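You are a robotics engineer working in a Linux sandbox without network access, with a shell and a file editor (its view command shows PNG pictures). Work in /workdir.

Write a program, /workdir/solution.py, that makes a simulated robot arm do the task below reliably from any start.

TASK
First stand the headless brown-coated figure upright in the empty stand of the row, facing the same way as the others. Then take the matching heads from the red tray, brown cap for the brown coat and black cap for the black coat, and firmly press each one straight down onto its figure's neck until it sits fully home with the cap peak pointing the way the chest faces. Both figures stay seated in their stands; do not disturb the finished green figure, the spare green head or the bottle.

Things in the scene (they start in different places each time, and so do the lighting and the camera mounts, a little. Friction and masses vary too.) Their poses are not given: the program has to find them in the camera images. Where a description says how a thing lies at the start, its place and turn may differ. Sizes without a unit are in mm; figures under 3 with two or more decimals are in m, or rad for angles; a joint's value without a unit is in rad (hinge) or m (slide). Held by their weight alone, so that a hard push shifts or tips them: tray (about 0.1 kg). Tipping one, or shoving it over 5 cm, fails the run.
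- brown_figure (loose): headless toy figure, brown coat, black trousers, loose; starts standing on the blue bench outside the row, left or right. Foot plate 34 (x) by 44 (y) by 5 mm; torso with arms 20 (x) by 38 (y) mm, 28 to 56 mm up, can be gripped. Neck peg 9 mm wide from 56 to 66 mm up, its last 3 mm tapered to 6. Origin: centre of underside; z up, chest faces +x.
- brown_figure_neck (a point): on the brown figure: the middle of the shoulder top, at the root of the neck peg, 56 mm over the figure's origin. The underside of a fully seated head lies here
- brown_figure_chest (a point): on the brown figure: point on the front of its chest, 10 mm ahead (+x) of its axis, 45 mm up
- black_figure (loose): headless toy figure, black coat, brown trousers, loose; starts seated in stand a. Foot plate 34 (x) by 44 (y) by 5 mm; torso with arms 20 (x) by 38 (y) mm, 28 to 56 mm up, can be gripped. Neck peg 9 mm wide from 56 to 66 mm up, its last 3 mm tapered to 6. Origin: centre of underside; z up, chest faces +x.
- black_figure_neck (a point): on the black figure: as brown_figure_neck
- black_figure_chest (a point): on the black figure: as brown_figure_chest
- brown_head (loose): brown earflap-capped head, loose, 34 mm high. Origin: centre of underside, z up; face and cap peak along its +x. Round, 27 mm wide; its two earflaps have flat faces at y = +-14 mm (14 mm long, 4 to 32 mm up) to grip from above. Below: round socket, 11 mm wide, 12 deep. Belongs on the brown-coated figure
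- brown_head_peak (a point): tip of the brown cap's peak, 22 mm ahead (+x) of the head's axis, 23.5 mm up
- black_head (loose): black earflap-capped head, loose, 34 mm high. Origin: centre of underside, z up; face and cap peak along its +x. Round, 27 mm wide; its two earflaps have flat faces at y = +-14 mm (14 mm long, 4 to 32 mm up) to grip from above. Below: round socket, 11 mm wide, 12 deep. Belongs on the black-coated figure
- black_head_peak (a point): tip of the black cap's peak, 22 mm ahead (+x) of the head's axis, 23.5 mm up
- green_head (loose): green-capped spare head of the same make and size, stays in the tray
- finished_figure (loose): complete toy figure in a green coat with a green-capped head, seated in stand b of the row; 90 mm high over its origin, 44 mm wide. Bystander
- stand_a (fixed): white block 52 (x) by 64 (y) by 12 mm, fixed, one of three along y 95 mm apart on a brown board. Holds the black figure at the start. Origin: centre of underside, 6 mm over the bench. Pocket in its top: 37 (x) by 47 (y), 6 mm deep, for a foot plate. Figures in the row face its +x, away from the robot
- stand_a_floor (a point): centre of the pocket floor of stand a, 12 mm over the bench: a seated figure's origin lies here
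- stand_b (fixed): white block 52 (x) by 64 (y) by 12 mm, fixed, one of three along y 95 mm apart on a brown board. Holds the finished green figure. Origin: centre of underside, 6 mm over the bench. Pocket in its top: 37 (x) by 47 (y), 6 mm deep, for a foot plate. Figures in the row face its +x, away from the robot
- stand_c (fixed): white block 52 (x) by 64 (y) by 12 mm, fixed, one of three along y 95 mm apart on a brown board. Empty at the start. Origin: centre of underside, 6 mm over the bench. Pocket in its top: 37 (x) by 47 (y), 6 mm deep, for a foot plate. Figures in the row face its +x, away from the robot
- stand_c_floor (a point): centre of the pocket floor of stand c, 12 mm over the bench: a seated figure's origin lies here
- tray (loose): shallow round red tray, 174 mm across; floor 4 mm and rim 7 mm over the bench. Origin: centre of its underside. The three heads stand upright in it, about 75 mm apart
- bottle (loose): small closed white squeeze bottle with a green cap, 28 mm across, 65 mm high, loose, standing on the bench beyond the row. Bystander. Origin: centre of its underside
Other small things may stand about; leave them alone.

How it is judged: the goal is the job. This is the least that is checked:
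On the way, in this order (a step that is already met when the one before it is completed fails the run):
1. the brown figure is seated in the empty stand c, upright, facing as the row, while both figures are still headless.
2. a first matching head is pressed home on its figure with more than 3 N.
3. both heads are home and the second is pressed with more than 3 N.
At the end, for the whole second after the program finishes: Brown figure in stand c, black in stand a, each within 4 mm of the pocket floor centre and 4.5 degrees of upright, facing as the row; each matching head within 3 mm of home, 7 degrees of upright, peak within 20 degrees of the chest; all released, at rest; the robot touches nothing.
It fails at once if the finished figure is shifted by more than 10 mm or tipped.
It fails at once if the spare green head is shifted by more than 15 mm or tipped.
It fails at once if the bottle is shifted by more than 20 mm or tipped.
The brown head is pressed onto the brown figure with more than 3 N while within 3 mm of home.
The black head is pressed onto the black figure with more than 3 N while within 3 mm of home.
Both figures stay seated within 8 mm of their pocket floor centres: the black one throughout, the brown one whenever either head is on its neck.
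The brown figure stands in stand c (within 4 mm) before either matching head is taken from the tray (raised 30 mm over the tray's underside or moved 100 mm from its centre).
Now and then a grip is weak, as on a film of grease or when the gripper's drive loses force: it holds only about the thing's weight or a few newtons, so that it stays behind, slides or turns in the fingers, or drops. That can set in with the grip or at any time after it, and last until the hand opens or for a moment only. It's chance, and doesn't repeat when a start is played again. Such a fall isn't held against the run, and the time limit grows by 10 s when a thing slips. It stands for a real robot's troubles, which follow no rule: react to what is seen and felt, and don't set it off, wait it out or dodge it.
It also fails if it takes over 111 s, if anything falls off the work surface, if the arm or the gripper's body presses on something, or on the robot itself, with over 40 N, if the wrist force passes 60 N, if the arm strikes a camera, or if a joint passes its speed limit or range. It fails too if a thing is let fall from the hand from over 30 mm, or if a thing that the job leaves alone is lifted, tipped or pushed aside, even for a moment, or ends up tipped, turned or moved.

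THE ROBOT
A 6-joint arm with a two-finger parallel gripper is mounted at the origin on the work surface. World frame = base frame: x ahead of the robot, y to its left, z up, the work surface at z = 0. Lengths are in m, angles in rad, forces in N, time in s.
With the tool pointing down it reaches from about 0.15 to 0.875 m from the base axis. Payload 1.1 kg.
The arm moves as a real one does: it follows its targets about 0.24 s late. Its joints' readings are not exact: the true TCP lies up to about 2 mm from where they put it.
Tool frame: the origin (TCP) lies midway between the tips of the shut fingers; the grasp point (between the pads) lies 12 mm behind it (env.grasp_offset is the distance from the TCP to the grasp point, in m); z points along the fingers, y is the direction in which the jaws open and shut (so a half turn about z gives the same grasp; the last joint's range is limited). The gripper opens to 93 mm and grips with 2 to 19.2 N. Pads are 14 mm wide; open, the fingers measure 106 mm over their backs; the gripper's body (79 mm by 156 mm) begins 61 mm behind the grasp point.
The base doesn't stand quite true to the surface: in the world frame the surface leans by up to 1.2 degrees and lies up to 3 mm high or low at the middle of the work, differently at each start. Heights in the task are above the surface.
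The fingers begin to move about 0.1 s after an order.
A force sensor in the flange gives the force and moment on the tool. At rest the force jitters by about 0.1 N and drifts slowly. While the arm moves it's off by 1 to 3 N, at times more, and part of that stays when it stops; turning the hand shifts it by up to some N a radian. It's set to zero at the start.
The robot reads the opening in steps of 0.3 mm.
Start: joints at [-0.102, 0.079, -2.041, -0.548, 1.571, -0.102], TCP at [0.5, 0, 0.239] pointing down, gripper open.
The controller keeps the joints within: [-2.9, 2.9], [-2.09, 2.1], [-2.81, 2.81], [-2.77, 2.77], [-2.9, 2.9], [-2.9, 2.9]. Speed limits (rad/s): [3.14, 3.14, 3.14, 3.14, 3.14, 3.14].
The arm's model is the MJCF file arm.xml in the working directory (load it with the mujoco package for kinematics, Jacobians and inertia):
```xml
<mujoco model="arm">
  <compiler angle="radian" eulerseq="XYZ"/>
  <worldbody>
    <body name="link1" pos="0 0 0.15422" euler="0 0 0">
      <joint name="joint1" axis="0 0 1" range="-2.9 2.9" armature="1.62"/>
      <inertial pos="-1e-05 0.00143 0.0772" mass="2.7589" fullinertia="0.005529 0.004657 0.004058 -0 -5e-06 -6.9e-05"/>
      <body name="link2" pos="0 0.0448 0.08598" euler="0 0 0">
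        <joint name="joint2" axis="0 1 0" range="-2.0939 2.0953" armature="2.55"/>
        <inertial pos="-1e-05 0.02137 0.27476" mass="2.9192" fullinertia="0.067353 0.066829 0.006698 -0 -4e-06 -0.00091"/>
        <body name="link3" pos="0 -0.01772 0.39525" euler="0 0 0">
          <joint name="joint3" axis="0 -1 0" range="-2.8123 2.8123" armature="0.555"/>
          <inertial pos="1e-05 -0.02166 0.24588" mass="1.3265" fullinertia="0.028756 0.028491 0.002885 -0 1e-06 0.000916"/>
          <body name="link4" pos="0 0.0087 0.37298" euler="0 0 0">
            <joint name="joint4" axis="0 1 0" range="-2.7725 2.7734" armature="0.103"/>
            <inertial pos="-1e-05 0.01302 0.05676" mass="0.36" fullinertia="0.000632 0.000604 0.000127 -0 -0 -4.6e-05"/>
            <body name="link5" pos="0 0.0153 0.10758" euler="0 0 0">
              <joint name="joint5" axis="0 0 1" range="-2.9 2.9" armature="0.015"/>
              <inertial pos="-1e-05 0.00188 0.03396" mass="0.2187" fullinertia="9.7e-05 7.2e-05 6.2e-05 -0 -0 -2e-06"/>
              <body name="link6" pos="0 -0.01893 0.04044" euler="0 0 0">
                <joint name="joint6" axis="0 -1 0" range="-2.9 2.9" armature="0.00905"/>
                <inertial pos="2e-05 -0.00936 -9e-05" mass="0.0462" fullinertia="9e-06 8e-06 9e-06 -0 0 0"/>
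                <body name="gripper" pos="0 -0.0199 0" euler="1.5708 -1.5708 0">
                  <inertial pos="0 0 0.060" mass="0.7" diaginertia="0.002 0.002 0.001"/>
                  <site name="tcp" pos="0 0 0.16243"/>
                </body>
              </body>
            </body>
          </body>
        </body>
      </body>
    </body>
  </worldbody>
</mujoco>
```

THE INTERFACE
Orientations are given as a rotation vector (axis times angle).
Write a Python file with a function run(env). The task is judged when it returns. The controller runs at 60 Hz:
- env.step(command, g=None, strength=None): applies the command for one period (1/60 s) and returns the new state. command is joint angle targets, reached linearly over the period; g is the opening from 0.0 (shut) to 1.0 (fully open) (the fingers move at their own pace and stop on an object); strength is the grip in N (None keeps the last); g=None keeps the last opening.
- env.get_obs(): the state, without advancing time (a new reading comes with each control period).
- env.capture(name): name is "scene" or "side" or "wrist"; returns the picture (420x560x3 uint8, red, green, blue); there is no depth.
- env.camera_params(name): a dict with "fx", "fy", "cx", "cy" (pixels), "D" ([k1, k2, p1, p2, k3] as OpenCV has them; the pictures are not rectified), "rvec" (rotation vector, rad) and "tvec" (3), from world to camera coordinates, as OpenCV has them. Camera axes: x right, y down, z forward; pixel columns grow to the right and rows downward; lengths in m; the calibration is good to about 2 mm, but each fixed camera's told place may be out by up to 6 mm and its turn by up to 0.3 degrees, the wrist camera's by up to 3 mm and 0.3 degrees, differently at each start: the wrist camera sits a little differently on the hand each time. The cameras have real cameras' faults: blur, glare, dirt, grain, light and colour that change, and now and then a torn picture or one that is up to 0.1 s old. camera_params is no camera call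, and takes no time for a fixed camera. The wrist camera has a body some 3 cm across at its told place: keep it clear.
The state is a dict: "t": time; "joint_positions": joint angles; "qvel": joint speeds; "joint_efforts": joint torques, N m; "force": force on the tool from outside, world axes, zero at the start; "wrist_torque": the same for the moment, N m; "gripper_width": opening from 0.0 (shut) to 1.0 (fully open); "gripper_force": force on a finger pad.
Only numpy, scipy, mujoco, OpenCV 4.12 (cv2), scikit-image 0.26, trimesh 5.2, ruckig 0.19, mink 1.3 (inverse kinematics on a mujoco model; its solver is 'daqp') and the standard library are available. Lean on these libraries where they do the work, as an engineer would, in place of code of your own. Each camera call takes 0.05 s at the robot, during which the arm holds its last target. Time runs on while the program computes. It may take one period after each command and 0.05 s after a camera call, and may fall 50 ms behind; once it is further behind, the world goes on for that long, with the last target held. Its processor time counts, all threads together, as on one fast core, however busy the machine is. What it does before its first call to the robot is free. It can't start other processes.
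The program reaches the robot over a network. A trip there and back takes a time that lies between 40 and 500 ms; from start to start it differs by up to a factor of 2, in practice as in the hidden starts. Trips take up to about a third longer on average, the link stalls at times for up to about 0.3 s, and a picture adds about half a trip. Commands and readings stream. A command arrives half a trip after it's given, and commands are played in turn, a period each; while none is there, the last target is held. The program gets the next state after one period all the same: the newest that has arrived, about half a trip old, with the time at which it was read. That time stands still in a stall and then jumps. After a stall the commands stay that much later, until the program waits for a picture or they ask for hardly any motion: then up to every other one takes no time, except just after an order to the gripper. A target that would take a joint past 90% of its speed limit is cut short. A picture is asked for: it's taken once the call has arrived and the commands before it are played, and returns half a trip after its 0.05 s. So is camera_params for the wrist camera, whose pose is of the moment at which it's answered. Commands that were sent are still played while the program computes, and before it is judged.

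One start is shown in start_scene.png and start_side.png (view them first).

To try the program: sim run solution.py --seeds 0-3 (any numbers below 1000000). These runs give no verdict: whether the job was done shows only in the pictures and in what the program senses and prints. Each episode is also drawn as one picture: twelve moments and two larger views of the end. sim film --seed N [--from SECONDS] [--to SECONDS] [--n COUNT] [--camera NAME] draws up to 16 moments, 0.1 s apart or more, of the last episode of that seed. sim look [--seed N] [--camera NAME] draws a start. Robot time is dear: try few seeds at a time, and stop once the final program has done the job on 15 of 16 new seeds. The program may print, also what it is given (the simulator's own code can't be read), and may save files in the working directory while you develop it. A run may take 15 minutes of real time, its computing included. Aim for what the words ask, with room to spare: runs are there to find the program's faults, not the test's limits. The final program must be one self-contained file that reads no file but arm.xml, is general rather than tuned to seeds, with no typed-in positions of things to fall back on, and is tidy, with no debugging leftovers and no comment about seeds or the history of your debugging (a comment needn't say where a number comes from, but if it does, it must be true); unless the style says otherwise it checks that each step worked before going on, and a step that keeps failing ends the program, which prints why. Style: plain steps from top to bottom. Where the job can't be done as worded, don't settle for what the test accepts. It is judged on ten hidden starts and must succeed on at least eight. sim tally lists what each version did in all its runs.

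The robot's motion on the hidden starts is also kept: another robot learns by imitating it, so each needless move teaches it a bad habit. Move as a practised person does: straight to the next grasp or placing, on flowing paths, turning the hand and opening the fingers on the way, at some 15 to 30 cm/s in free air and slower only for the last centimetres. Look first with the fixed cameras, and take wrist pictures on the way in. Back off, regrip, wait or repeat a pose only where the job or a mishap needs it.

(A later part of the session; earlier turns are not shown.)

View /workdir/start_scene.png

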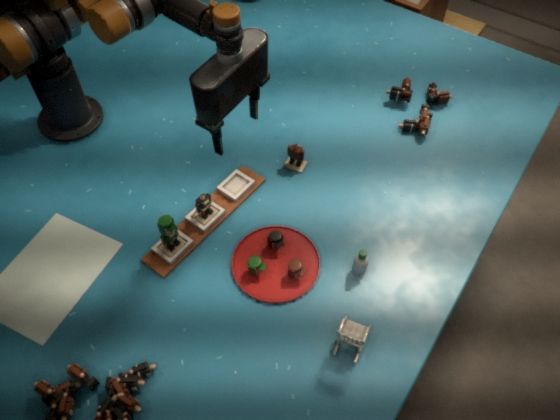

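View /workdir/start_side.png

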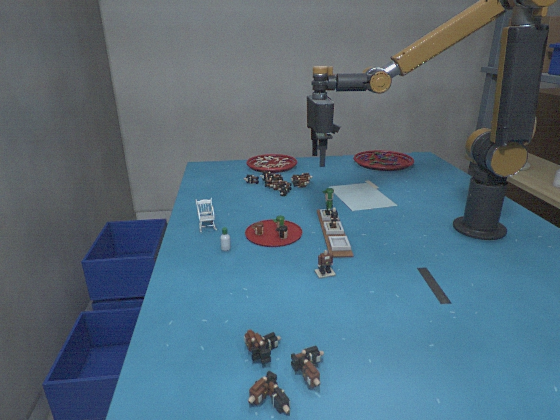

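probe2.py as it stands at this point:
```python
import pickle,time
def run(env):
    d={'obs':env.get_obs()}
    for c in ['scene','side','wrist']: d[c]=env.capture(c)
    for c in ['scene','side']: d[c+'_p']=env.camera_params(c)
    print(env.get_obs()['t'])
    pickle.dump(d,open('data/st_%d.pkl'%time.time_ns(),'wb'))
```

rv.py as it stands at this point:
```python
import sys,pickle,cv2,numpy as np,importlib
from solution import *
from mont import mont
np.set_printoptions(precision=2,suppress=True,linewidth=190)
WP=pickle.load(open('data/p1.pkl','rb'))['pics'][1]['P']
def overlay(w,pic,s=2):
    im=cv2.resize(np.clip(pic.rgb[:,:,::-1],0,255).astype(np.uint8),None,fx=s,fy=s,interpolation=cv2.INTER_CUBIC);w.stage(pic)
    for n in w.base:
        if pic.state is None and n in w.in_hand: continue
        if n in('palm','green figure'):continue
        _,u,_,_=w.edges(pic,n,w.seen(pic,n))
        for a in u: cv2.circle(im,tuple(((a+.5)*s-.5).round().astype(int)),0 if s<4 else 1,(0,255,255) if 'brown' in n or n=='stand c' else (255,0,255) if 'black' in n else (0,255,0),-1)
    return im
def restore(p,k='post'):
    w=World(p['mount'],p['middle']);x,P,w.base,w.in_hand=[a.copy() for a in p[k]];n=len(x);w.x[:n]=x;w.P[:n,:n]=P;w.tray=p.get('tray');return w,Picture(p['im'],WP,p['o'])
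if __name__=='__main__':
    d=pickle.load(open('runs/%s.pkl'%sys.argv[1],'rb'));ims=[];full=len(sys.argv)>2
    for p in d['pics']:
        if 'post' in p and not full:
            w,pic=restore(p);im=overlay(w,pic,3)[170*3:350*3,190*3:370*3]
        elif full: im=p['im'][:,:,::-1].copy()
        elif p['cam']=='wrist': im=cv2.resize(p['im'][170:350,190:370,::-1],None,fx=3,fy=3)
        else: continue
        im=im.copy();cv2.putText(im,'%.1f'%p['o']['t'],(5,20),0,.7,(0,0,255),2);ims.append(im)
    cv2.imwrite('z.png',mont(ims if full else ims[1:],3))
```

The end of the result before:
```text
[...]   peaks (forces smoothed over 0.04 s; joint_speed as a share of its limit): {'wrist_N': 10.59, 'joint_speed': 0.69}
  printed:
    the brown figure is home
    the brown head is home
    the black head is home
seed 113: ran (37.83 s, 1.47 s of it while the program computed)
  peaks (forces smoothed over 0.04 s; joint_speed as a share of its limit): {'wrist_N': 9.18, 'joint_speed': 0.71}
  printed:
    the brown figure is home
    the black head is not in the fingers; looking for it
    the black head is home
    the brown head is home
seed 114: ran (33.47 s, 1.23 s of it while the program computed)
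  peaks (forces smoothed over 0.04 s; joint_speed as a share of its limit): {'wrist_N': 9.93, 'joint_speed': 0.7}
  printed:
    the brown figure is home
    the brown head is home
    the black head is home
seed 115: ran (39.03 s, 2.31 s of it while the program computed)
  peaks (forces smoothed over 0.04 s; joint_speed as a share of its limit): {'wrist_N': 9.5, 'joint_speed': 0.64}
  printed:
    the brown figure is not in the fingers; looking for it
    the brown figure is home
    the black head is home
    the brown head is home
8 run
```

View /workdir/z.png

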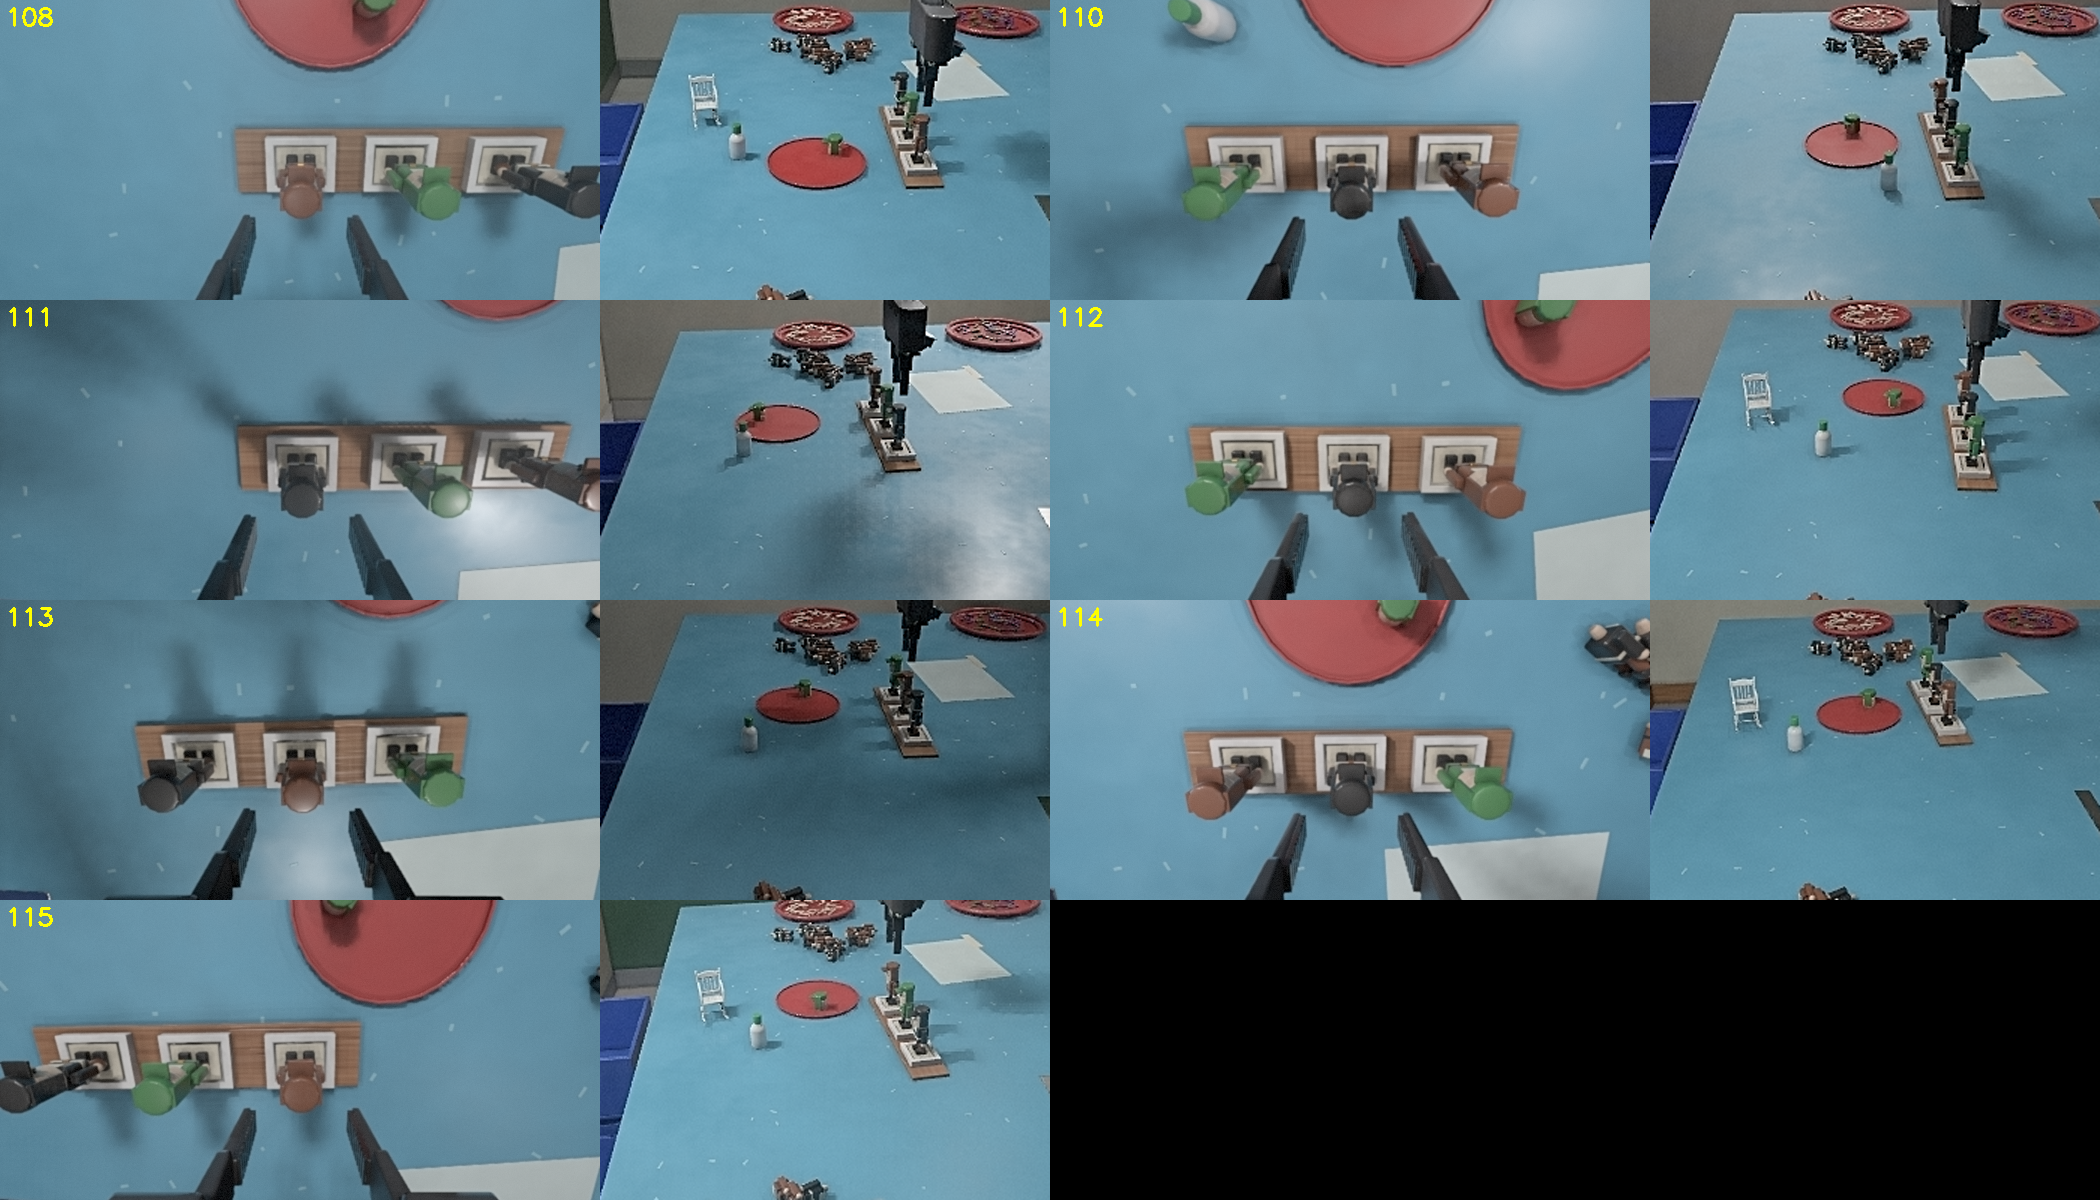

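```bash
cd /workdir; cp solution.py v1.py; sim run probe2.py --seeds 109 >/dev/null; cat > q8.py <<'E'
import glob
from rv import *
d=pickle.load(open(sorted(glob.glob('data/st_*'))[-1],'rb'))
wrist=Picture(d['wrist'],WP,d['obs']);scene=Picture(d['scene'],d['scene_p']);hand=tcp_pose(d['obs']['joint_positions']);w=World(inverse(wrist.told@hand),hand[:3,3])
w.refine(wrist,FINGERS,(24,16,8,4,2,2))
for f in (find_tray, find_row, find_heads, find_bottle, find_brown_figure): f(w,[wrist,scene])
w.refine(wrist,['board',*STANDS,'black figure']);print({n:round(float(w.score(wrist,n)),2) for n in (*FINGERS,*TRACKED)},w.x[:3],w.where('board')[:3,3],w.tray)
cv2.imwrite('z.png',np.hstack([overlay(w,wrist),overlay(w,scene)[:,200:900]]))
E
python q8.py
```

View /workdir/z.png

```text
{'left finger': 0.88, 'right finger': 0.89, 'board': 0.37, 'stand a': 0.0, 'stand b': 0.04, 'stand c': 0.37, 'black figure': 0.0, 'brown figure': 0.18, 'brown head': 0.5, 'black head': 0.45, 'green head': 0.53} [-2.26  1.35  0.14] [197.43 394.05   0.  ] [579.37 176.08]
```

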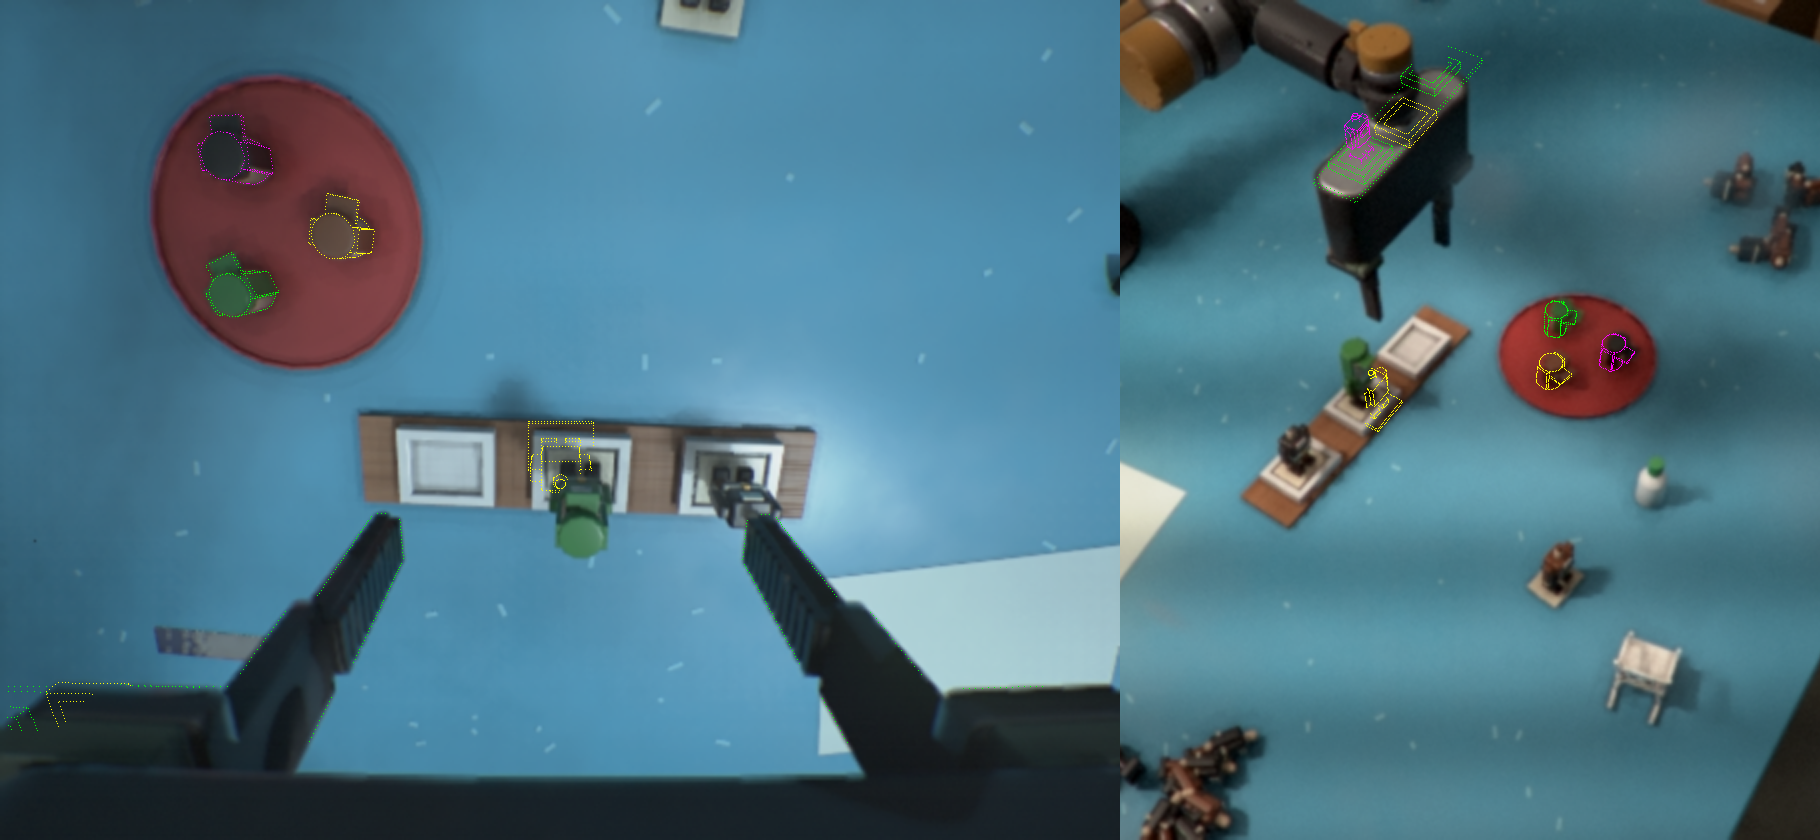

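```bash
cd /workdir && grep -n "^def \|^class " solution.py && sed -n "$(grep -n '^def plan_view\|^class Plan' solution.py | head -1 | cut -d: -f1),+5p" solution.py; cat q8.py q6.py; ls data | wc -l
```

```bash
cd /workdir && sed -n 1,760p solution.py
```

```text
26:class GaveUp(Exception):
30:class Slipped(Exception):
39:def pose(xyz=(0, 0, 0), turn=(0, 0, 0)):
46:def upright(x=0, y=0, z=0, yaw=0):
50:def nudged(T, xyz=(0, 0, 0), turn=(0, 0, 0)):
57:def raised(T, height):
61:def inverse(T):
65:def apply(T, points):
69:def yaw_of(T):
73:def tilt_of(T):
77:def apart(A, B):
81:def angle_between(A, B):
85:def wrap(angle):
89:def tcp_pose(joints):
100:def rectangle(x0, x1, y0, y1, z):
105:def box_edges(x0, x1, y0, y1, z0, z1):
110:def circle(radius, z):
115:def both_sides(x0, x1, y0, y1, z0, z1):
119:def sample_edges(edges, spacing):
129:class Shape:
173:def finger_shape(side):
214:class Picture:
287:class World:
452:def turned(T, step, span=np.pi):
458:def in_view(world, pic, pixels):
465:def colours_at(world, pic, T, points):
470:def cap_hue(world, pic, T):
476:def plan_view(world, pic, height):
484:def blend(world, pics, height, feature):
494:def peak(cells, plan):
498:def peaks(cells, plan, count, spacing):
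507:def stencil_response(plan, inside, outline):
513:def stencil_grid(radius):
518:def spot_response(plan, radius, surround):
523:def warmth(red, green, blue):
528:def greenness(red, green, blue):
532:def disc(width):
536:def on_board(world, points, margin):
540:def on_tray(world, points, margin):
544:def ground(world, point):
552:def find_tray(world, pics):
557:def find_row(world, pics):
586:def shows(world, pic, T):
592:def clearest(world, pics, T):
596:def find_heads(world, pics):
613:def spots_on_bench(world, pics, height, radius, feature):
626:def find_bottle(world, pics):
632:def find_brown_figure(world, pics):
644:def strange_spots(world, pic, near, count):
672:def obstacles(world, but=None):
678:def skyline(columns, points, radius):
684:def smooth(u):
690:def duration(distance, turn=0.0):
694:def base_angle(x, y):
698:def wrist_angle(T):
703:def to_vector(T):
710:def to_pose(vector):
714:def arc(start, end, columns, hanging):
738:class Arm:
872:class Part:
884:def points_on(edges):
907:def seat_of(world, name):
913:def on_seat(world, name, T):
918:def locate(world, pic, name):
931:def update(world, pic, sure):
945:def weigh_caps(world, pic):
960:def weigh_facing(world, pic, weight):
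980:def sight_load(world, pic, name):
997:def survey(env):
1020:def choose_grasp(arm, name):
1033:def approach(arm, name):
1053:def grip(arm, name):
1069:def let_go(arm, name):
1074:def pick(arm, name):
1089:def place(arm, name):
1119:def sits_home(arm, name):
1137:def colour_merit(world, pic, name, T):
1151:def best_rest(world, pic, name, spots):
1170:def find_again(arm, name, near, close):
1199:def hand_is_clear(world, name, T, opening):
1212:def arm_can_reach(arm, poses):
1227:def free_spots(world, name, count):
1238:def plan_righting(arm, name):
1273:def right(arm, name):
1295:def install(arm, name):
1328:def head_order(arm):
1338:def run(env):
def plan_view(world, pic, height):
    """The picture laid onto a level plane: cell positions, log colours, and which cells it covers."""
    steps = np.arange(-WORK_RADIUS, WORK_RADIUS, CELL)
    cells = np.stack(np.meshgrid(steps, steps, [height], indexing="ij"), -1)[:, :, 0] + world.middle
    pixels = pic.project(apply(world.camera_from(pic, False), cells))
    return cells, np.log(pic.colours(pixels) + 8), in_view(world, pic, pixels)
import glob
from rv import *
d=pickle.load(open(sorted(glob.glob('data/st_*'))[-1],'rb'))
wrist=Picture(d['wrist'],WP,d['obs']);scene=Picture(d['scene'],d['scene_p']);hand=tcp_pose(d['obs']['joint_positions']);w=World(inverse(wrist.told@hand),hand[:3,3])
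w.refine(wrist,FINGERS,(24,16,8,4,2,2))
for f in (find_tray, find_row, find_heads, find_bottle, find_brown_figure): f(w,[wrist,scene])
w.refine(wrist,['board',*STANDS,'black figure']);print({n:round(float(w.score(wrist,n)),2) for n in (*FINGERS,*TRACKED)},w.x[:3],w.where('board')[:3,3],w.tray)
cv2.imwrite('z.png',np.hstack([overlay(w,wrist),overlay(w,scene)[:,200:900]]))
import glob,pickle,solution
from rv import *
src=open('solution.py').read()
G={};exec(src,G)
for i,f in enumerate(sorted(glob.glob('data/st_*'))):
    d=pickle.load(open(f,'rb'))
    class E:
        def get_obs(s):return d['obs']
        def capture(s,n):return d[n]
        def camera_params(s,n):return WP if n=='wrist' else d[n+'_p']
    print(i,end=' ');w,l=G['survey'](E());arm=G['Arm'](E(),w,l);w.put('brown figure',G['seat_of'](w,'brown figure'),RIGID);o=[]
    for n in HEADS[:2]:
        g,ok=G['choose_grasp'](arm,n);o.append(('F' if g[0,0]>0 else 'R')+('' if ok else '!'))
    gp=w.where('green figure')
    print(o,'bottle',w.where('bottle')[:2,3].round(),'dgreen %d'%min(np.hypot(*(w.where(n)-gp)[:2,3]) for n in HEADS[:2]),'row',w.where('board')[:2,3].round())
29
```

```text
"""Seat the brown figure in the empty stand, then press the matching heads onto both figures.

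Things are found roughly by colour, then exactly by fitting models of their edges to wrist
pictures. One Kalman filter holds their poses along with the errors of the camera mount, the
joint readings and the bench plane. Lengths are in mm, angles in rad, poses are 4x4 matrices.
"""
import collections
import dataclasses
import itertools

import cv2
import mink
import mujoco
import numpy as np
import trimesh
from scipy.spatial.transform import Rotation

cv2.setNumThreads(1)

ARM = mujoco.MjModel.from_xml_path("arm.xml")
ARM_DATA = mujoco.MjData(ARM)
PERIOD = 1 / 60
FULL_OPENING = 93.0


class GaveUp(Exception):
    """A step kept failing."""


class Slipped(Exception):
    """The part is not in the fingers. It was lost with the hand at `near`; `close` if it can't have gone far."""

    def __init__(self, near, close):
        self.near, self.close = near, close


# ------------------------------------------------------------------ geometry

def pose(xyz=(0, 0, 0), turn=(0, 0, 0)):
    T = np.eye(4)
    T[:3, :3] = cv2.Rodrigues(np.array(turn, float))[0]
    T[:3, 3] = xyz
    return T


def upright(x=0, y=0, z=0, yaw=0):
    return pose((x, y, z), (0, 0, yaw))


def nudged(T, xyz=(0, 0, 0), turn=(0, 0, 0)):
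    """T shifted, and turned about its own origin, along its parent's axes."""
    out = pose(T[:3, 3] + xyz, turn)
    out[:3, :3] = out[:3, :3] @ T[:3, :3]
    return out


def raised(T, height):
    return nudged(T, (0, 0, height))


def inverse(T):
    return np.linalg.inv(T)


def apply(T, points):
    return np.asarray(points, float) @ T[:3, :3].T + T[:3, 3]


def yaw_of(T):
    return np.arctan2(T[1, 0], T[0, 0])


def tilt_of(T):
    return np.arccos(np.clip(T[2, 2], -1, 1))


def apart(A, B):
    return np.linalg.norm(A[:3, 3] - B[:3, 3])


def angle_between(A, B):
    return np.arccos(np.clip((np.trace(A[:3, :3].T @ B[:3, :3]) - 1) / 2, -1, 1))


def wrap(angle):
    return (angle + np.pi) % (2 * np.pi) - np.pi


def tcp_pose(joints):
    ARM_DATA.qpos[:] = joints
    mujoco.mj_kinematics(ARM, ARM_DATA)
    T = np.eye(4)
    T[:3, :3] = ARM_DATA.site_xmat[0].reshape(3, 3)
    T[:3, 3] = ARM_DATA.site_xpos[0] * 1000
    return T


# ------------------------------------------------------------------ what the things look like

def rectangle(x0, x1, y0, y1, z):
    corners = [(x0, y0, z), (x1, y0, z), (x1, y1, z), (x0, y1, z)]
    return [(corners[i - 1], corners[i]) for i in range(4)]


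def box_edges(x0, x1, y0, y1, z0, z1):
    low, high = rectangle(x0, x1, y0, y1, z0), rectangle(x0, x1, y0, y1, z1)
    return low + high + [(a[0], b[0]) for a, b in zip(low, high)]


def circle(radius, z):
    ring = [(radius * np.cos(a), radius * np.sin(a), z) for a in np.linspace(0, 2 * np.pi, 25)]
    return list(zip(ring, ring[1:]))


def both_sides(x0, x1, y0, y1, z0, z1):
    return [(x0, x1, y0, y1, z0, z1), (x0, x1, -y1, -y0, z0, z1)]


def sample_edges(edges, spacing):
    """Points along line segments, and the piece of line that each stands for."""
    points, pieces = [np.zeros((0, 3))], [np.zeros((0, 3))]
    for a, b in np.array(edges, float):
        n = max(1, round(np.linalg.norm(b - a) / spacing))
        points.append(a + np.outer((np.arange(n) + 0.5) / n, b - a))
        pieces.append(np.tile((b - a) / n, (n, 1)))
    return np.vstack(points), np.vstack(pieces)


class Shape:
    """Solids that hide what is behind them, and the edges to look for in a picture.

    Boxes are (x0, x1, y0, y1, z0, z1), cylinders (radius, z0, z1); blockers are boxes without edges.
    """

    def __init__(self, boxes=(), cylinders=(), blockers=(), lines=(), spacing=2.0):
        self.solids, self.cylinders = [*boxes, *blockers], cylinders
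        edges = [*lines, *(e for box in boxes for e in box_edges(*box))]
        edges += [e for radius, _, top in cylinders for e in circle(radius, top)]
        self.points, self.pieces = sample_edges(edges, spacing)

    def edges_from(self, eye):
        """The fixed edges plus the cylinders' outlines as seen from `eye`."""
        outlines = []
        for radius, z0, z1 in self.cylinders:
            half = np.arccos(radius / max(radius, np.hypot(eye[0], eye[1])))
            for a in np.arctan2(eye[1], eye[0]) + np.array([-half, half]):
                outlines.append([(radius * np.cos(a), radius * np.sin(a), z) for z in (z0, z1)])
        points, pieces = sample_edges(outlines, 3.0)
        return np.vstack([self.points, points]), np.vstack([self.pieces, pieces])

    def resting_poses(self, centre_height):
        """The distinct ways in which the shape can lie on a level surface, upright first."""
        poses = [np.eye(4)]
        hull = trimesh.convex.convex_hull(self.points)
        centre = np.array([0, 0, centre_height])
        for T in trimesh.poses.compute_stable_poses(hull, center_mass=centre, threshold=0.012)[0]:
            if all(T[2, :3] @ other[2, :3] < np.cos(0.3) for other in poses):
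                poses.append(nudged(T, (*-apply(T, centre)[:2], 0)))
        return poses

    def geoms(self, shrink=0.15):
        xml = ""
        for box in self.solids:
            low, high = np.array(box[0::2]), np.array(box[1::2])
            xml += '<geom type="box" pos="%f %f %f" size="%f %f %f"/>' % (
                *(low + high) / 2, *(high - low) / 2 - shrink)
        for radius, z0, z1 in self.cylinders:
            xml += '<geom type="cylinder" pos="0 0 %f" size="%f %f"/>' % (
                (z0 + z1) / 2, radius - 2 * shrink, (z1 - z0) / 2 - shrink)
        return xml


def finger_shape(side):
    """A finger, with its origin on the pad's face at the tip; `side` is its sign along the jaw axis."""
    solids = [(-6.3, 6.3, 0, 2.5, -45, -1.7), (-7.5, 7.5, 2.5, 6.9, -46, -1.9),
              (-10, 10, 2.9, 9.2, -85, -46.3), (-11.8, 11.8, 3, 28.5, -90, -70.8)]
    outline = [[(7.46, 6.9, -3), (7.46, 6.9, -40)], [(7.46, 3, -1.9), (7.46, 6.4, -1.9)],
               [(6.3, -0.1, -1.7), (-6.3, -0.1, -1.7)], [(-6.3, -0.1, -3), (-6.3, -0.1, -43)],
               [(10.03, 9.19, -48), (10.03, 9.19, -66)], [(-10.03, 2.87, -48), (-10.03, 2.87, -62)],
               [(11.79, 12, -70.77), (11.79, 26, -70.77)]]
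    return Shape(blockers=[both_sides(*box)[side < 0] for box in solids],
                 lines=np.array(outline) * (1, side, 1), spacing=1.0)


FIGURE = Shape(boxes=[(-17, 17, -22, 22, 0, 5), (-9.1, 9.1, -11.7, 11.7, 28, 54.6),
                      (9, 11.6, -6.2, 6.2, 41, 51.8), *both_sides(-4, 4, 11.6, 18.3, 29, 53.4),
                      *both_sides(-6.8, 10.8, 3.1, 12.9, 5, 11.5)],
               cylinders=[(4.5, 55, 63), (3, 63, 66)], blockers=both_sides(-5, 5, 2.5, 11.5, 11, 28))
HEAD = Shape(boxes=[(8, 21.9, -8.9, 8.9, 22.5, 25), *both_sides(-6.9, 6.9, 10, 13.9, 4, 32)],
             cylinders=[(12.3, 2, 33.3)], lines=circle(12.3, 2))
STAND = Shape(boxes=[(-26.3, 26.3, -32.2, 32.2, 0, 12)], lines=rectangle(-18.5, 18.5, -23.5, 23.5, 12),
              spacing=3.0)
BOARD_HALF = (31.7, 154.5)
SHAPES = {
    "board": Shape(boxes=[(-BOARD_HALF[0], BOARD_HALF[0], -BOARD_HALF[1], BOARD_HALF[1], 0, 6)], spacing=6.0),
    "stand a": STAND, "stand b": STAND, "stand c": STAND,
    "brown figure": FIGURE, "black figure": FIGURE,
    "green figure": Shape(blockers=[(-14, 14, -21, 21, 5, 91), (0, 23, -10, 10, 77, 82)]),
    "brown head": HEAD, "black head": HEAD, "green head": HEAD,
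    "bottle": Shape(blockers=[(-15, 15, -15, 15, 0, 65)]),
    "left finger": finger_shape(-1), "right finger": finger_shape(1),
    "palm": Shape(blockers=[(-40, 24, -78, 78, -130, -92)]),
}
FINGERS = {"left finger": -1, "right finger": 1}
STANDS = ["stand a", "stand b", "stand c"]
HEADS = ["brown head", "black head", "green head"]
STAND_PITCH, BOARD_TOP, POCKET_FLOOR, STAND_TOP = 95.0, 6.0, 6.0, 12.0
TRAY_RADIUS, TRAY_FLOOR = 87.0, 4.0
SHOULDER, FIGURE_TOP, HEAD_TOP, BOTTLE_TOP = 56.0, 66.0, 34.0, 65.0


# ------------------------------------------------------------------ pictures

class Picture:
    """A picture with its lens. A wrist picture carries the arm's state; a fixed one, its told pose."""

    def __init__(self, rgb, params, state=None):
        self.rgb = cv2.GaussianBlur(rgb.astype(np.float32), (0, 0), 0.6)
        self.focal = np.array([params["fx"], params["fy"]])
        self.centre = np.array([params["cx"], params["cy"]])
        self.k1, self.k2 = params["D"][:2]
        self.told = pose(np.array(params["tvec"]) * 1000, params["rvec"])
        self.state = state
        self.size = np.array(rgb.shape[1::-1])
        # Edge direction at each pixel, as a doubled angle; its length saturates at 1 on a clear edge.
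        gx, gy = (cv2.Sobel(self.rgb, -1, *d, scale=1 / 8) for d in ((1, 0), (0, 1)))
        xx, yy, xy = (cv2.transform(a * b, np.ones((1, 3))) for a, b in ((gx, gx), (gy, gy), (gx, gy)))
        self.faint = 3.0 + 1.5 * np.sqrt(np.median((xx + yy)[::6, ::6]))
        self.direction = np.dstack([xx - yy, 2 * xy]) / (xx + yy + self.faint ** 2)[..., None]

    def project(self, points):
        xy = np.clip(points[..., :2] / np.maximum(points[..., 2:], 1.0), -1.5, 1.5)
        r2 = xy[..., :1] ** 2 + xy[..., 1:] ** 2
        return xy * (1 + self.k1 * r2 + self.k2 * r2 * r2) * self.focal + self.centre

    def contains(self, pixels, margin=3):
        return ((pixels > margin) & (pixels < self.size - 1 - margin)).all(-1)

    def colours(self, pixels):
        grid = pixels.reshape(len(pixels), -1, 2).astype(np.float32)
        out = cv2.remap(self.rgb, grid, None, cv2.INTER_LINEAR, borderMode=cv2.BORDER_REPLICATE)
        return out.reshape(*pixels.shape[:-1], 3)

    def match(self, pixels, normals, lengths, reach):
        """How well these edges fit the picture (at most 1) when best shifted, and that shift."""
        steps = np.arange(-reach, reach + 1)
        shifts = np.stack(np.meshgrid(steps, steps), -1).reshape(-1, 2)
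        at = np.clip(np.round(pixels).astype(int), reach, self.size - 1 - reach) @ (1, self.size[0])
        found = self.direction.reshape(-1, 2).take((shifts @ (1, self.size[0]))[:, None] + at, axis=0)
        nx, ny = normals.T
        wanted = np.c_[nx * nx - ny * ny, 2 * nx * ny] * lengths[:, None]
        scores = found.reshape(len(shifts), -1) @ wanted.ravel().astype(np.float32) / (lengths.sum() + 20)
        return scores.max(), shifts[scores.argmax()]

    def edge_offsets(self, pixels, normals, reach):
        """Distance along each normal to the nearest clear edge, and how clear that is (0 to 1)."""
        steps = np.arange(-reach - 1, reach + 1.1, 0.5)
        line = pixels[:, None] + steps[:, None] * normals[:, None]
        along = normals[:, None, ::-1] * (1, -1)
        profile = sum(self.colours(line + k * along) for k in (-1, 0, 1)) / 3
        slope = np.linalg.norm(profile[:, 2:] - profile[:, :-2], axis=2)
        middle, steps = slope[:, 1:-1], steps[2:-2]
        merit = ((middle >= slope[:, :-2]) & (middle > slope[:, 2:])) * np.sqrt(middle)
        merit = merit * np.exp(-(steps / reach) ** 2)
        rows, best = np.arange(len(pixels)), merit.argmax(1)
        a, b, c = (slope[rows, best + k] for k in range(3))
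        clear = (merit.max(1) > 0) * np.clip((b / self.faint - 1) / 3, 0, 1)
        return (steps[best] + 0.25 * (a - c) / np.minimum(a - 2 * b + c, -1e-6)) * (clear > 0), clear


# ------------------------------------------------------------------ the estimate of the scene

MOUNT, JOINTS, BENCH = slice(0, 6), slice(6, 12), slice(12, 15)
SLOT = {name: slice(15 + 6 * i, 21 + 6 * i) for i, name in enumerate(SHAPES)}

# Standard deviations of a pose: x, y, z and the turns about them.
RIGID = (1e-3, 1e-3, 1e-3, 1e-5, 1e-5, 1e-5)
STANDING = (6, 6, 0.15, 0.001, 0.001, 0.15)
IN_POCKET = (1.2, 1.2, 0.1, 0.001, 0.001, 0.04)
FALLEN = (4, 4, 1, 0.08, 0.08, 0.15)
GRIPPED = (0.4, 0.5, 0.7, 0.008, 0.012, 0.02)
SLID_IN_GRIP = (0.5, 0.5, 3, 0.008, 0.04, 0.02)

Fit = collections.namedtuple("Fit", "evidence score pose")


class World:
    """Poses of the things, each on the bench or in the hand, and the calibration errors."""

    def __init__(self, told_mount, middle):
        self.told_mount, self.middle = told_mount, np.array([middle[0], middle[1], 0])
        self.x = np.zeros(15 + 6 * len(SHAPES))
        self.P = np.diag(np.r_[[1.7] * 3, [0.003] * 3, [0.0015] * 6, 2.5, 0.012, 0.012,
                               np.tile(RIGID, len(SHAPES))] ** 2)
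        self.base = {name: np.eye(4) for name in (*FINGERS, "palm")}
        self.in_hand = set(self.base)
        self.tray = None            # x and y of its centre
        self.well_seen = set()      # the things whose turn a wrist picture has shown clearly
        self.hues = {}              # each head's cap colour, as seen in each picture
        self.facing = np.zeros(3)   # the summed evidence for the way the brown figure faces
        bodies = "".join('<body name="%s" mocap="true">%s</body>' % (n, s.geoms()) for n, s in SHAPES.items())
        self.model = mujoco.MjModel.from_xml_string("<mujoco><worldbody>%s</worldbody></mujoco>" % bodies)
        self.data = mujoco.MjData(self.model)

    def put(self, name, T, spread, in_hand=False):
        """Start the estimate of a thing afresh."""
        slot = SLOT[name]
        self.base[name] = T
        self.in_hand = self.in_hand | {name} if in_hand else self.in_hand - {name}
        self.x[slot] = self.P[slot, :] = self.P[:, slot] = 0
        self.P[slot, slot] = np.diag(np.square(spread))

    def forget(self, name):
        self.base.pop(name, None)
        self.in_hand = self.in_hand - {name}

    def drift(self):
        """The joint readings' errors differ a little from one arm pose to the next."""
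        self.P[JOINTS, JOINTS] += np.eye(6) * 0.0004 ** 2

    def where(self, name, x=None):
        """A thing's pose on the bench, or in the hand if it is held."""
        change = (self.x if x is None else x)[SLOT[name]]
        return nudged(self.base[name], change[:3], change[3:])

    def bench(self, x):
        height, *lean = x[BENCH]
        return pose(self.middle + (0, 0, height), (*lean, 0)) @ pose(-self.middle)

    def hand(self, state, x=None):
        """The hand's true pose over the bench."""
        x = self.x if x is None else x
        return inverse(self.bench(x)) @ tcp_pose(state["joint_positions"] + x[JOINTS])

    def camera_from(self, pic, in_hand, x=None):
        """The transform from the hand, or else from the bench, to the picture's camera."""
        x = self.x if x is None else x
        if pic.state is None:
            return pic.told @ self.bench(x)
        camera = self.told_mount @ pose(x[MOUNT][:3], x[MOUNT][3:])
        return inverse(camera if in_hand else self.hand(pic.state, x) @ camera)

    def placed(self, pic, name, x=None):
        """As `where`, but with the fingers as far open as they were for the picture."""
        if name in FINGERS:
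            return pose((0, FINGERS[name] * pic.state["gripper_width"] * FULL_OPENING / 2, 0))
< truncated lines 347-429 >
...hts = [], []
            for name, points, normals, lengths, _ in samples:
                offset, clear = pic.edge_offsets(pic.project(apply(self.seen(pic, name), points)), normals, reach)
                offsets.append(offset)
                weights.append(clear * lengths / (20 * 0.5 ** 2))  # 20 px of edge is worth one reading of 0.5 px
            offsets, weights = np.concatenate(offsets), np.concatenate(weights)
            step = np.zeros(len(prior))
            for width in (0.8 * reach, 0.5 * reach, 0.5 * reach):
                JW = J.T * (weights / (1 + ((offsets - J @ step) / width) ** 2) ** 2)
                H = information + JW @ J
                step = np.linalg.solve(H, JW @ offsets + information @ (prior - self.x))
            self.x += step
        self.P = np.linalg.inv(H)


# ------------------------------------------------------------------ finding things

CELL = 4.0            # of the plan views, in mm
WORK_RADIUS = 380.0   # the work lies within this distance of the hand's starting place
# Scores of an edge fit: enough where a thing was expected, enough to find it, and beyond doubt.
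FAINT_FIT, FAIR_FIT, GOOD_FIT = 0.18, 0.25, 0.38


def turned(T, step, span=np.pi):
    """T turned about the vertical in steps, up to `span` either way."""
    count = round(span / step)
    return [nudged(T, turn=(0, 0, k * step)) for k in range(-count, count + 1)]


def in_view(world, pic, pixels):
    """Which pixels lie in the picture and, in a wrist picture, clear of the fingers."""
    if pic.state is None:
        return pic.contains(pixels)
    return pic.contains(pixels) & (pixels[..., 1] < pic.project(world.camera_from(pic, True)[:3, 3])[1])


def colours_at(world, pic, T, points):
    """The log colours at points of a thing that stands at T."""
    return np.log(pic.colours(pic.project(apply(world.camera_from(pic, False) @ T, points))) + 8)


def cap_hue(world, pic, T):
    """Green over red on top of a head: least for the brown cap, most for the green."""
    red, green, _ = colours_at(world, pic, T, list(itertools.product((-5, 0, 5), (-5, 0, 5), [HEAD_TOP]))).mean(0)
    return green - red


def plan_view(world, pic, height):
    """The picture laid onto a level plane: cell positions, log colours, and which cells it covers."""
    steps = np.arange(-WORK_RADIUS, WORK_RADIUS, CELL)
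    cells = np.stack(np.meshgrid(steps, steps, [height], indexing="ij"), -1)[:, :, 0] + world.middle
    pixels = pic.project(apply(world.camera_from(pic, False), cells))
    return cells, np.log(pic.colours(pixels) + 8), in_view(world, pic, pixels)


def blend(world, pics, height, feature):
    """A plan of feature(red, green, blue), taken from the first picture that covers each place."""
    plan = None
    for pic in reversed(pics):
        cells, colours, covered = plan_view(world, pic, height)
        value = feature(*np.moveaxis(colours, -1, 0))
        plan = np.where(covered, value, np.median(value[covered]) if plan is None else plan)
    return cells, plan.astype(np.float32)


def peak(cells, plan):
    return cells[np.unravel_index(plan.argmax(), plan.shape)]


def peaks(cells, plan, count, spacing):
    """The places of the highest values of a plan, at least `spacing` from one another."""
    plan, found = plan.copy(), []
    for _ in range(count):
        found.append(peak(cells, plan))
        plan[np.linalg.norm(cells - found[-1], axis=-1) < spacing] = -np.inf
    return found


def stencil_response(plan, inside, outline):
    """Mean of the plan over `inside` less its mean over the rest of `outline`, at every place."""
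    ring = outline & ~inside
    return cv2.filter2D(plan, -1, (inside / inside.sum() - ring / ring.sum()).astype(np.float32))


def stencil_grid(radius):
    steps = np.arange(-(radius // CELL), radius // CELL + 1) * CELL
    return np.meshgrid(steps, steps, indexing="ij")


def spot_response(plan, radius, surround):
    r = np.hypot(*stencil_grid(surround))
    return stencil_response(plan, r < radius, r < surround)


def warmth(red, green, blue):
    """0 on the blue bench, 1 on anything brown or red, and between on white."""
    return np.clip((red - blue + 0.2) / 0.4, 0, 1)


def greenness(red, green, blue):
    return np.maximum(green - np.maximum(red, blue), 0)


def disc(width):
    return cv2.getStructuringElement(cv2.MORPH_ELLIPSE, (int(width / CELL) | 1,) * 2)


def on_board(world, points, margin):
    return (abs(apply(inverse(world.where("board")), points))[..., :2] < np.add(BOARD_HALF, margin)).all(-1)


def on_tray(world, points, margin):
    return np.linalg.norm(points[..., :2] - world.tray, axis=-1) < TRAY_RADIUS + margin


def ground(world, point):
    """The height of the surface under a point: bench, tray, board or stand."""
    for stand in STANDS:
        if (abs(apply(inverse(world.where(stand)), point))[:2] < (26, 32)).all():
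            return BOARD_TOP + (POCKET_FLOOR if stand == "stand c" else STAND_TOP)
    return BOARD_TOP * on_board(world, point, 0) + TRAY_FLOOR * on_tray(world, point, 0)


def find_tray(world, pics):
    cells, plan = blend(world, pics, TRAY_FLOOR, lambda r, g, b: np.clip(r - g, -0.1, 0.3))
    world.tray = peak(cells, spot_response(plan, TRAY_RADIUS, TRAY_RADIUS + 15))[:2]


def find_row(world, pics):
    """Place the board, its three stands and the two figures that stand in them."""
    wrist = pics[0]
    cells, plan = blend(world, pics, BOARD_TOP, warmth)
    plan[on_tray(world, cells, 5)] = 0
    gx, gy = stencil_grid(BOARD_HALF[1] + 20)
    fits = []
    for yaw in np.radians(np.arange(-24, 25, 4)):
        across, along = abs(gx * np.cos(yaw) + gy * np.sin(yaw)), abs(gy * np.cos(yaw) - gx * np.sin(yaw))
        response = stencil_response(plan, *((across < BOARD_HALF[0] + m) & (along < BOARD_HALF[1] + m)
                                            for m in (0, 12)))
        fits.append((response.max(), *peak(cells, response)[:2], 0, yaw))
    rough = upright(*max(fits)[1:])
    board = world.search(wrist, "board", turned(rough, 0.01, 0.06), 8).pose
    world.put("board", board, STANDING)

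    stands = [world.search(wrist, "stand a", [board @ upright(0, k * STAND_PITCH, BOARD_TOP)], 6).pose
              for k in (-1, 0, 1)]

    above = [(0, y, z) for y in (-6, 0, 6) for z in range(40, 97, 4)]
    pocket = [(x, y, 14) for x in (-6, 0, 6) for y in (-9, -5, 5, 9)]
    green = stands.pop(np.argmax([greenness(*colours_at(world, wrist, stand, above).T).mean() for stand in stands]))
    black, empty = sorted(stands, key=lambda stand: colours_at(world, wrist, stand, pocket).mean())
    for name, stand in zip(STANDS, (black, green, empty)):
        world.put(name, stand, (4, 4, 0.1, 0.001, 0.001, 0.02))
    world.put("green figure", green @ upright(z=POCKET_FLOOR), RIGID)
    world.put("black figure", black @ upright(z=POCKET_FLOOR), (3, 3, *IN_POCKET[2:]))


def shows(world, pic, T):
    """Whether a small thing at T lies well inside the picture."""
    corners = list(itertools.product((-12, 12), (-12, 12), (0, 40)))
    return in_view(world, pic, pic.project(apply(world.camera_from(pic, False) @ T, corners))).all()


def clearest(world, pics, T):
    return next((pic for pic in pics if shows(world, pic, T)), pics[-1])


def find_heads(world, pics):
    """The heads are the three least red spots in the tray."""
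    cells, plan = blend(world, pics, TRAY_FLOOR + HEAD_TOP,
                        lambda r, g, b: cv2.morphologyEx(cv2.blur(g - r, (3, 3)), cv2.MORPH_TOPHAT, disc(52)))
    response = spot_response(plan, 12, 27)
    response[~on_tray(world, cells, -25)] = -np.inf
    found = []
    for x, y, _ in peaks(cells, response, 3, 45):
        rough = upright(x, y, TRAY_FLOOR)
        pic = clearest(world, pics, rough)
        head = world.search(pic, "brown head", turned(rough, np.pi / 15), 6).pose
        found.append((cap_hue(world, pic, head), head))
    for name, (hue, head) in zip(HEADS, sorted(found, key=lambda item: item[0])):
        world.put(name, head, STANDING)
        world.hues[name] = [hue]


def spots_on_bench(world, pics, height, radius, feature):
    """A plan of how much every picture shows a spot of feature(red, green, blue), beside the row and the tray."""
    responses = []
    for pic in pics:
        cells, colours, covered = plan_view(world, pic, height)
        spots = spot_response(feature(*np.moveaxis(colours, -1, 0)), radius, 3 * radius)
        responses.append(np.where(covered, np.clip(spots, 1e-3, 0.8), 0.08))
    response = cv2.blur(np.prod(responses, axis=0), (3, 3))
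    response[on_board(world, cells, 12) | on_tray(world, cells, 12)] = -np.inf
    response[np.linalg.norm(cells - world.middle, axis=-1) > WORK_RADIUS] = -np.inf
    return cells, response


def find_bottle(world, pics):
    cells, response = spots_on_bench(world, pics, BOTTLE_TOP - 5, 10, greenness)
    response[apply(inverse(world.where("board")), cells)[..., 0] < 0] = -np.inf   # it stands beyond the row
    world.put("bottle", upright(*peak(cells, response)[:2]), RIGID)


def find_brown_figure(world, pics):
    """Of the dark brown spots on the bench, take the one most like a standing figure."""
    cells, response = spots_on_bench(world, pics, 40, 15, lambda r, g, b: np.clip(r - b, -0.4, 0.3) - 0.5 * b)
    fits = []
    for x, y, _ in peaks(cells, response, 6, 35):
        rough = upright(x, y)
        fits.append(world.search(clearest(world, pics, rough), "brown figure", turned(rough, np.pi / 15), 9))
        if fits[-1].score > GOOD_FIT:
            break
    world.put("brown figure", max(fits, key=lambda fit: fit.score).pose, STANDING)


def strange_spots(world, pic, near, count):
    """Spots that no known thing accounts for, the likeliest first for something dropped at `near`."""
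    cells, colours, covered = plan_view(world, pic, 14)
    world.stage(pic)
    covered[covered] = world.unhidden(apply(world.camera_from(pic, False), cells[covered]))
    red, green, blue = np.moveaxis(colours, -1, 0)
    board = on_board(world, cells, 5)
    strange = np.zeros(covered.shape, np.float32)
    for region, feature, weight in ((~on_tray(world, cells, 6) & ~board, red - 1.3 * blue, 1.0),
                                    (on_tray(world, cells, -6), green - red, 1.0), (board, -red, 0.5)):
        region = region & covered
        if region.any():
            strange[region] = weight * np.clip((feature[region] - np.median(feature[region])) / 0.35, 0, 1)
    response = spot_response(strange, 15, 45)
    return peaks(cells, response / (1 + (np.linalg.norm(cells - near, axis=-1) / 200) ** 2), count, 30)


# ------------------------------------------------------------------ moving

FLIP = pose(turn=(np.pi, 0, 0))   # from an upright pose to a hand that points down
WRIST_LIMIT = 2.87
ARM_SIDE_OFFSET = 51.0            # the hand lies this far beside the arm's vertical plane
SAFE_HEIGHT = 76.0                # clears the bottle and other small things
GRIP_FORCE = 15.0
TOPS = {"brown figure": FIGURE_TOP, "black figure": FIGURE_TOP, "green figure": 91.0, "bottle": BOTTLE_TOP,
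        **dict.fromkeys(HEADS, HEAD_TOP)}


def obstacles(world, but=None):
    """Rows of x, y and top height of the things that stand about."""
    return np.array([world.where(name)[:3, 3] + (0, 0, top) for name, top in TOPS.items()
                     if name in world.base and name not in world.in_hand and name != but])


def skyline(columns, points, radius):
    """For each point, the greatest height of the obstacles within `radius` of it."""
    near = np.linalg.norm(points[..., None, :2] - columns[:, :2], axis=-1) < radius
    return (near * columns[:, 2]).max(-1)


def smooth(u):
    """Minimum-jerk progress from 0 to 1."""
    u = np.clip(u, 0, 1)
    return u ** 3 * (10 - 15 * u + 6 * u * u)


def duration(distance, turn=0.0):
    return 0.35 + max(abs(distance) / 230, abs(turn) / 1.4)


def base_angle(x, y):
    return np.arctan2(y, x) - np.arcsin(ARM_SIDE_OFFSET / np.hypot(x, y))


def wrist_angle(T):
    """The last joint's angle with the hand at T."""
    return wrap(base_angle(*T[:2, 3]) - yaw_of(T))


def to_vector(T):
    """x, y, z, yaw, pitch, roll of a hand pose, the yaw unwrapped as the last joint must take it."""
    _, pitch, roll = Rotation.from_matrix((T @ FLIP)[:3, :3]).as_euler("ZYX")
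    yaw = base_angle(*T[:2, 3]) - np.clip(wrist_angle(T), -WRIST_LIMIT, WRIST_LIMIT)
    return np.r_[T[:3, 3], yaw, pitch, roll]


def to_pose(vector):
    return pose(vector[:3], Rotation.from_euler("ZYX", vector[3:]).as_rotvec()) @ FLIP


def arc(start, end, columns, hanging):
    """The quickest flowing path that rises, crosses and sinks with `hanging` below it clear of all obstacles."""
    change = end - start
    wrist_turn = base_angle(*end[:2]) - base_angle(*start[:2]) - change[3]
    cross = duration(np.hypot(*change[:2]), max(abs(wrist_turn), 1.5 * np.abs(change[4:]).max()))
    swept = np.hypot(*change[:2]) + 30 * np.abs(change[3:]).max()
    options = []
    for extra, lead, trail in itertools.product((0, 10, 20, 35, 55, 80), (0, 0.3, 0.5, 0.7, 1), (0, 0.3, 0.6, 1)):
        top = max(start[2], end[2]) + extra
        rise, sink = (duration(top - z) if top > z else 1e-3 for z in (start[2], end[2]))
        total = max(lead * rise + cross + trail * sink, rise + sink)
        options.append((total + extra / 200, top, rise, sink, lead * rise, total - trail * sink, total))
    for _, top, rise, sink, leave, arrive, total in sorted(options):
        t = np.arange(PERIOD, total + PERIOD, PERIOD)
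        progress = smooth((t - leave) / (arrive - leave))
        path = start + np.outer(progress, change)
        path[:, 2] = start[2] + (top - start[2]) * smooth(t / rise) + (end[2] - top) * smooth((t - total) / sink + 1)
        aside = np.minimum(progress, 1 - progress) * swept   # from the vertical through the nearer end
        needed = np.maximum(skyline(columns, path, 58) + 8, SAFE_HEIGHT * (aside > 25))
        if (path[:, 2] - hanging >= needed)[aside > 3].all():
            break
    return path


class Arm:
    """Moves the hand through poses over the bench, and watches that what it holds stays held."""

    def __init__(self, env, world, lens):
        self.env, self.world, self.lens = env, world, lens
        self.state = env.get_obs()
        self.joints = np.array(self.state["joint_positions"])
        self.opening, self.holding = FULL_OPENING, False
        self.gripped_at = None
        self.forces = collections.deque([self.state["force"]], maxlen=6)
        self.configuration = mink.Configuration(ARM)
        self.task = mink.FrameTask("tcp", "site", position_cost=1.0, orientation_cost=0.3)
        self.limits = [mink.ConfigurationLimit(ARM, min_distance_from_limits=0.015)]

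    def commanded(self):
        return self.world.hand({"joint_positions": self.joints})

    def measured(self):
        return self.world.hand(self.state)

    def width(self):
        return self.state["gripper_width"] * FULL_OPENING
```

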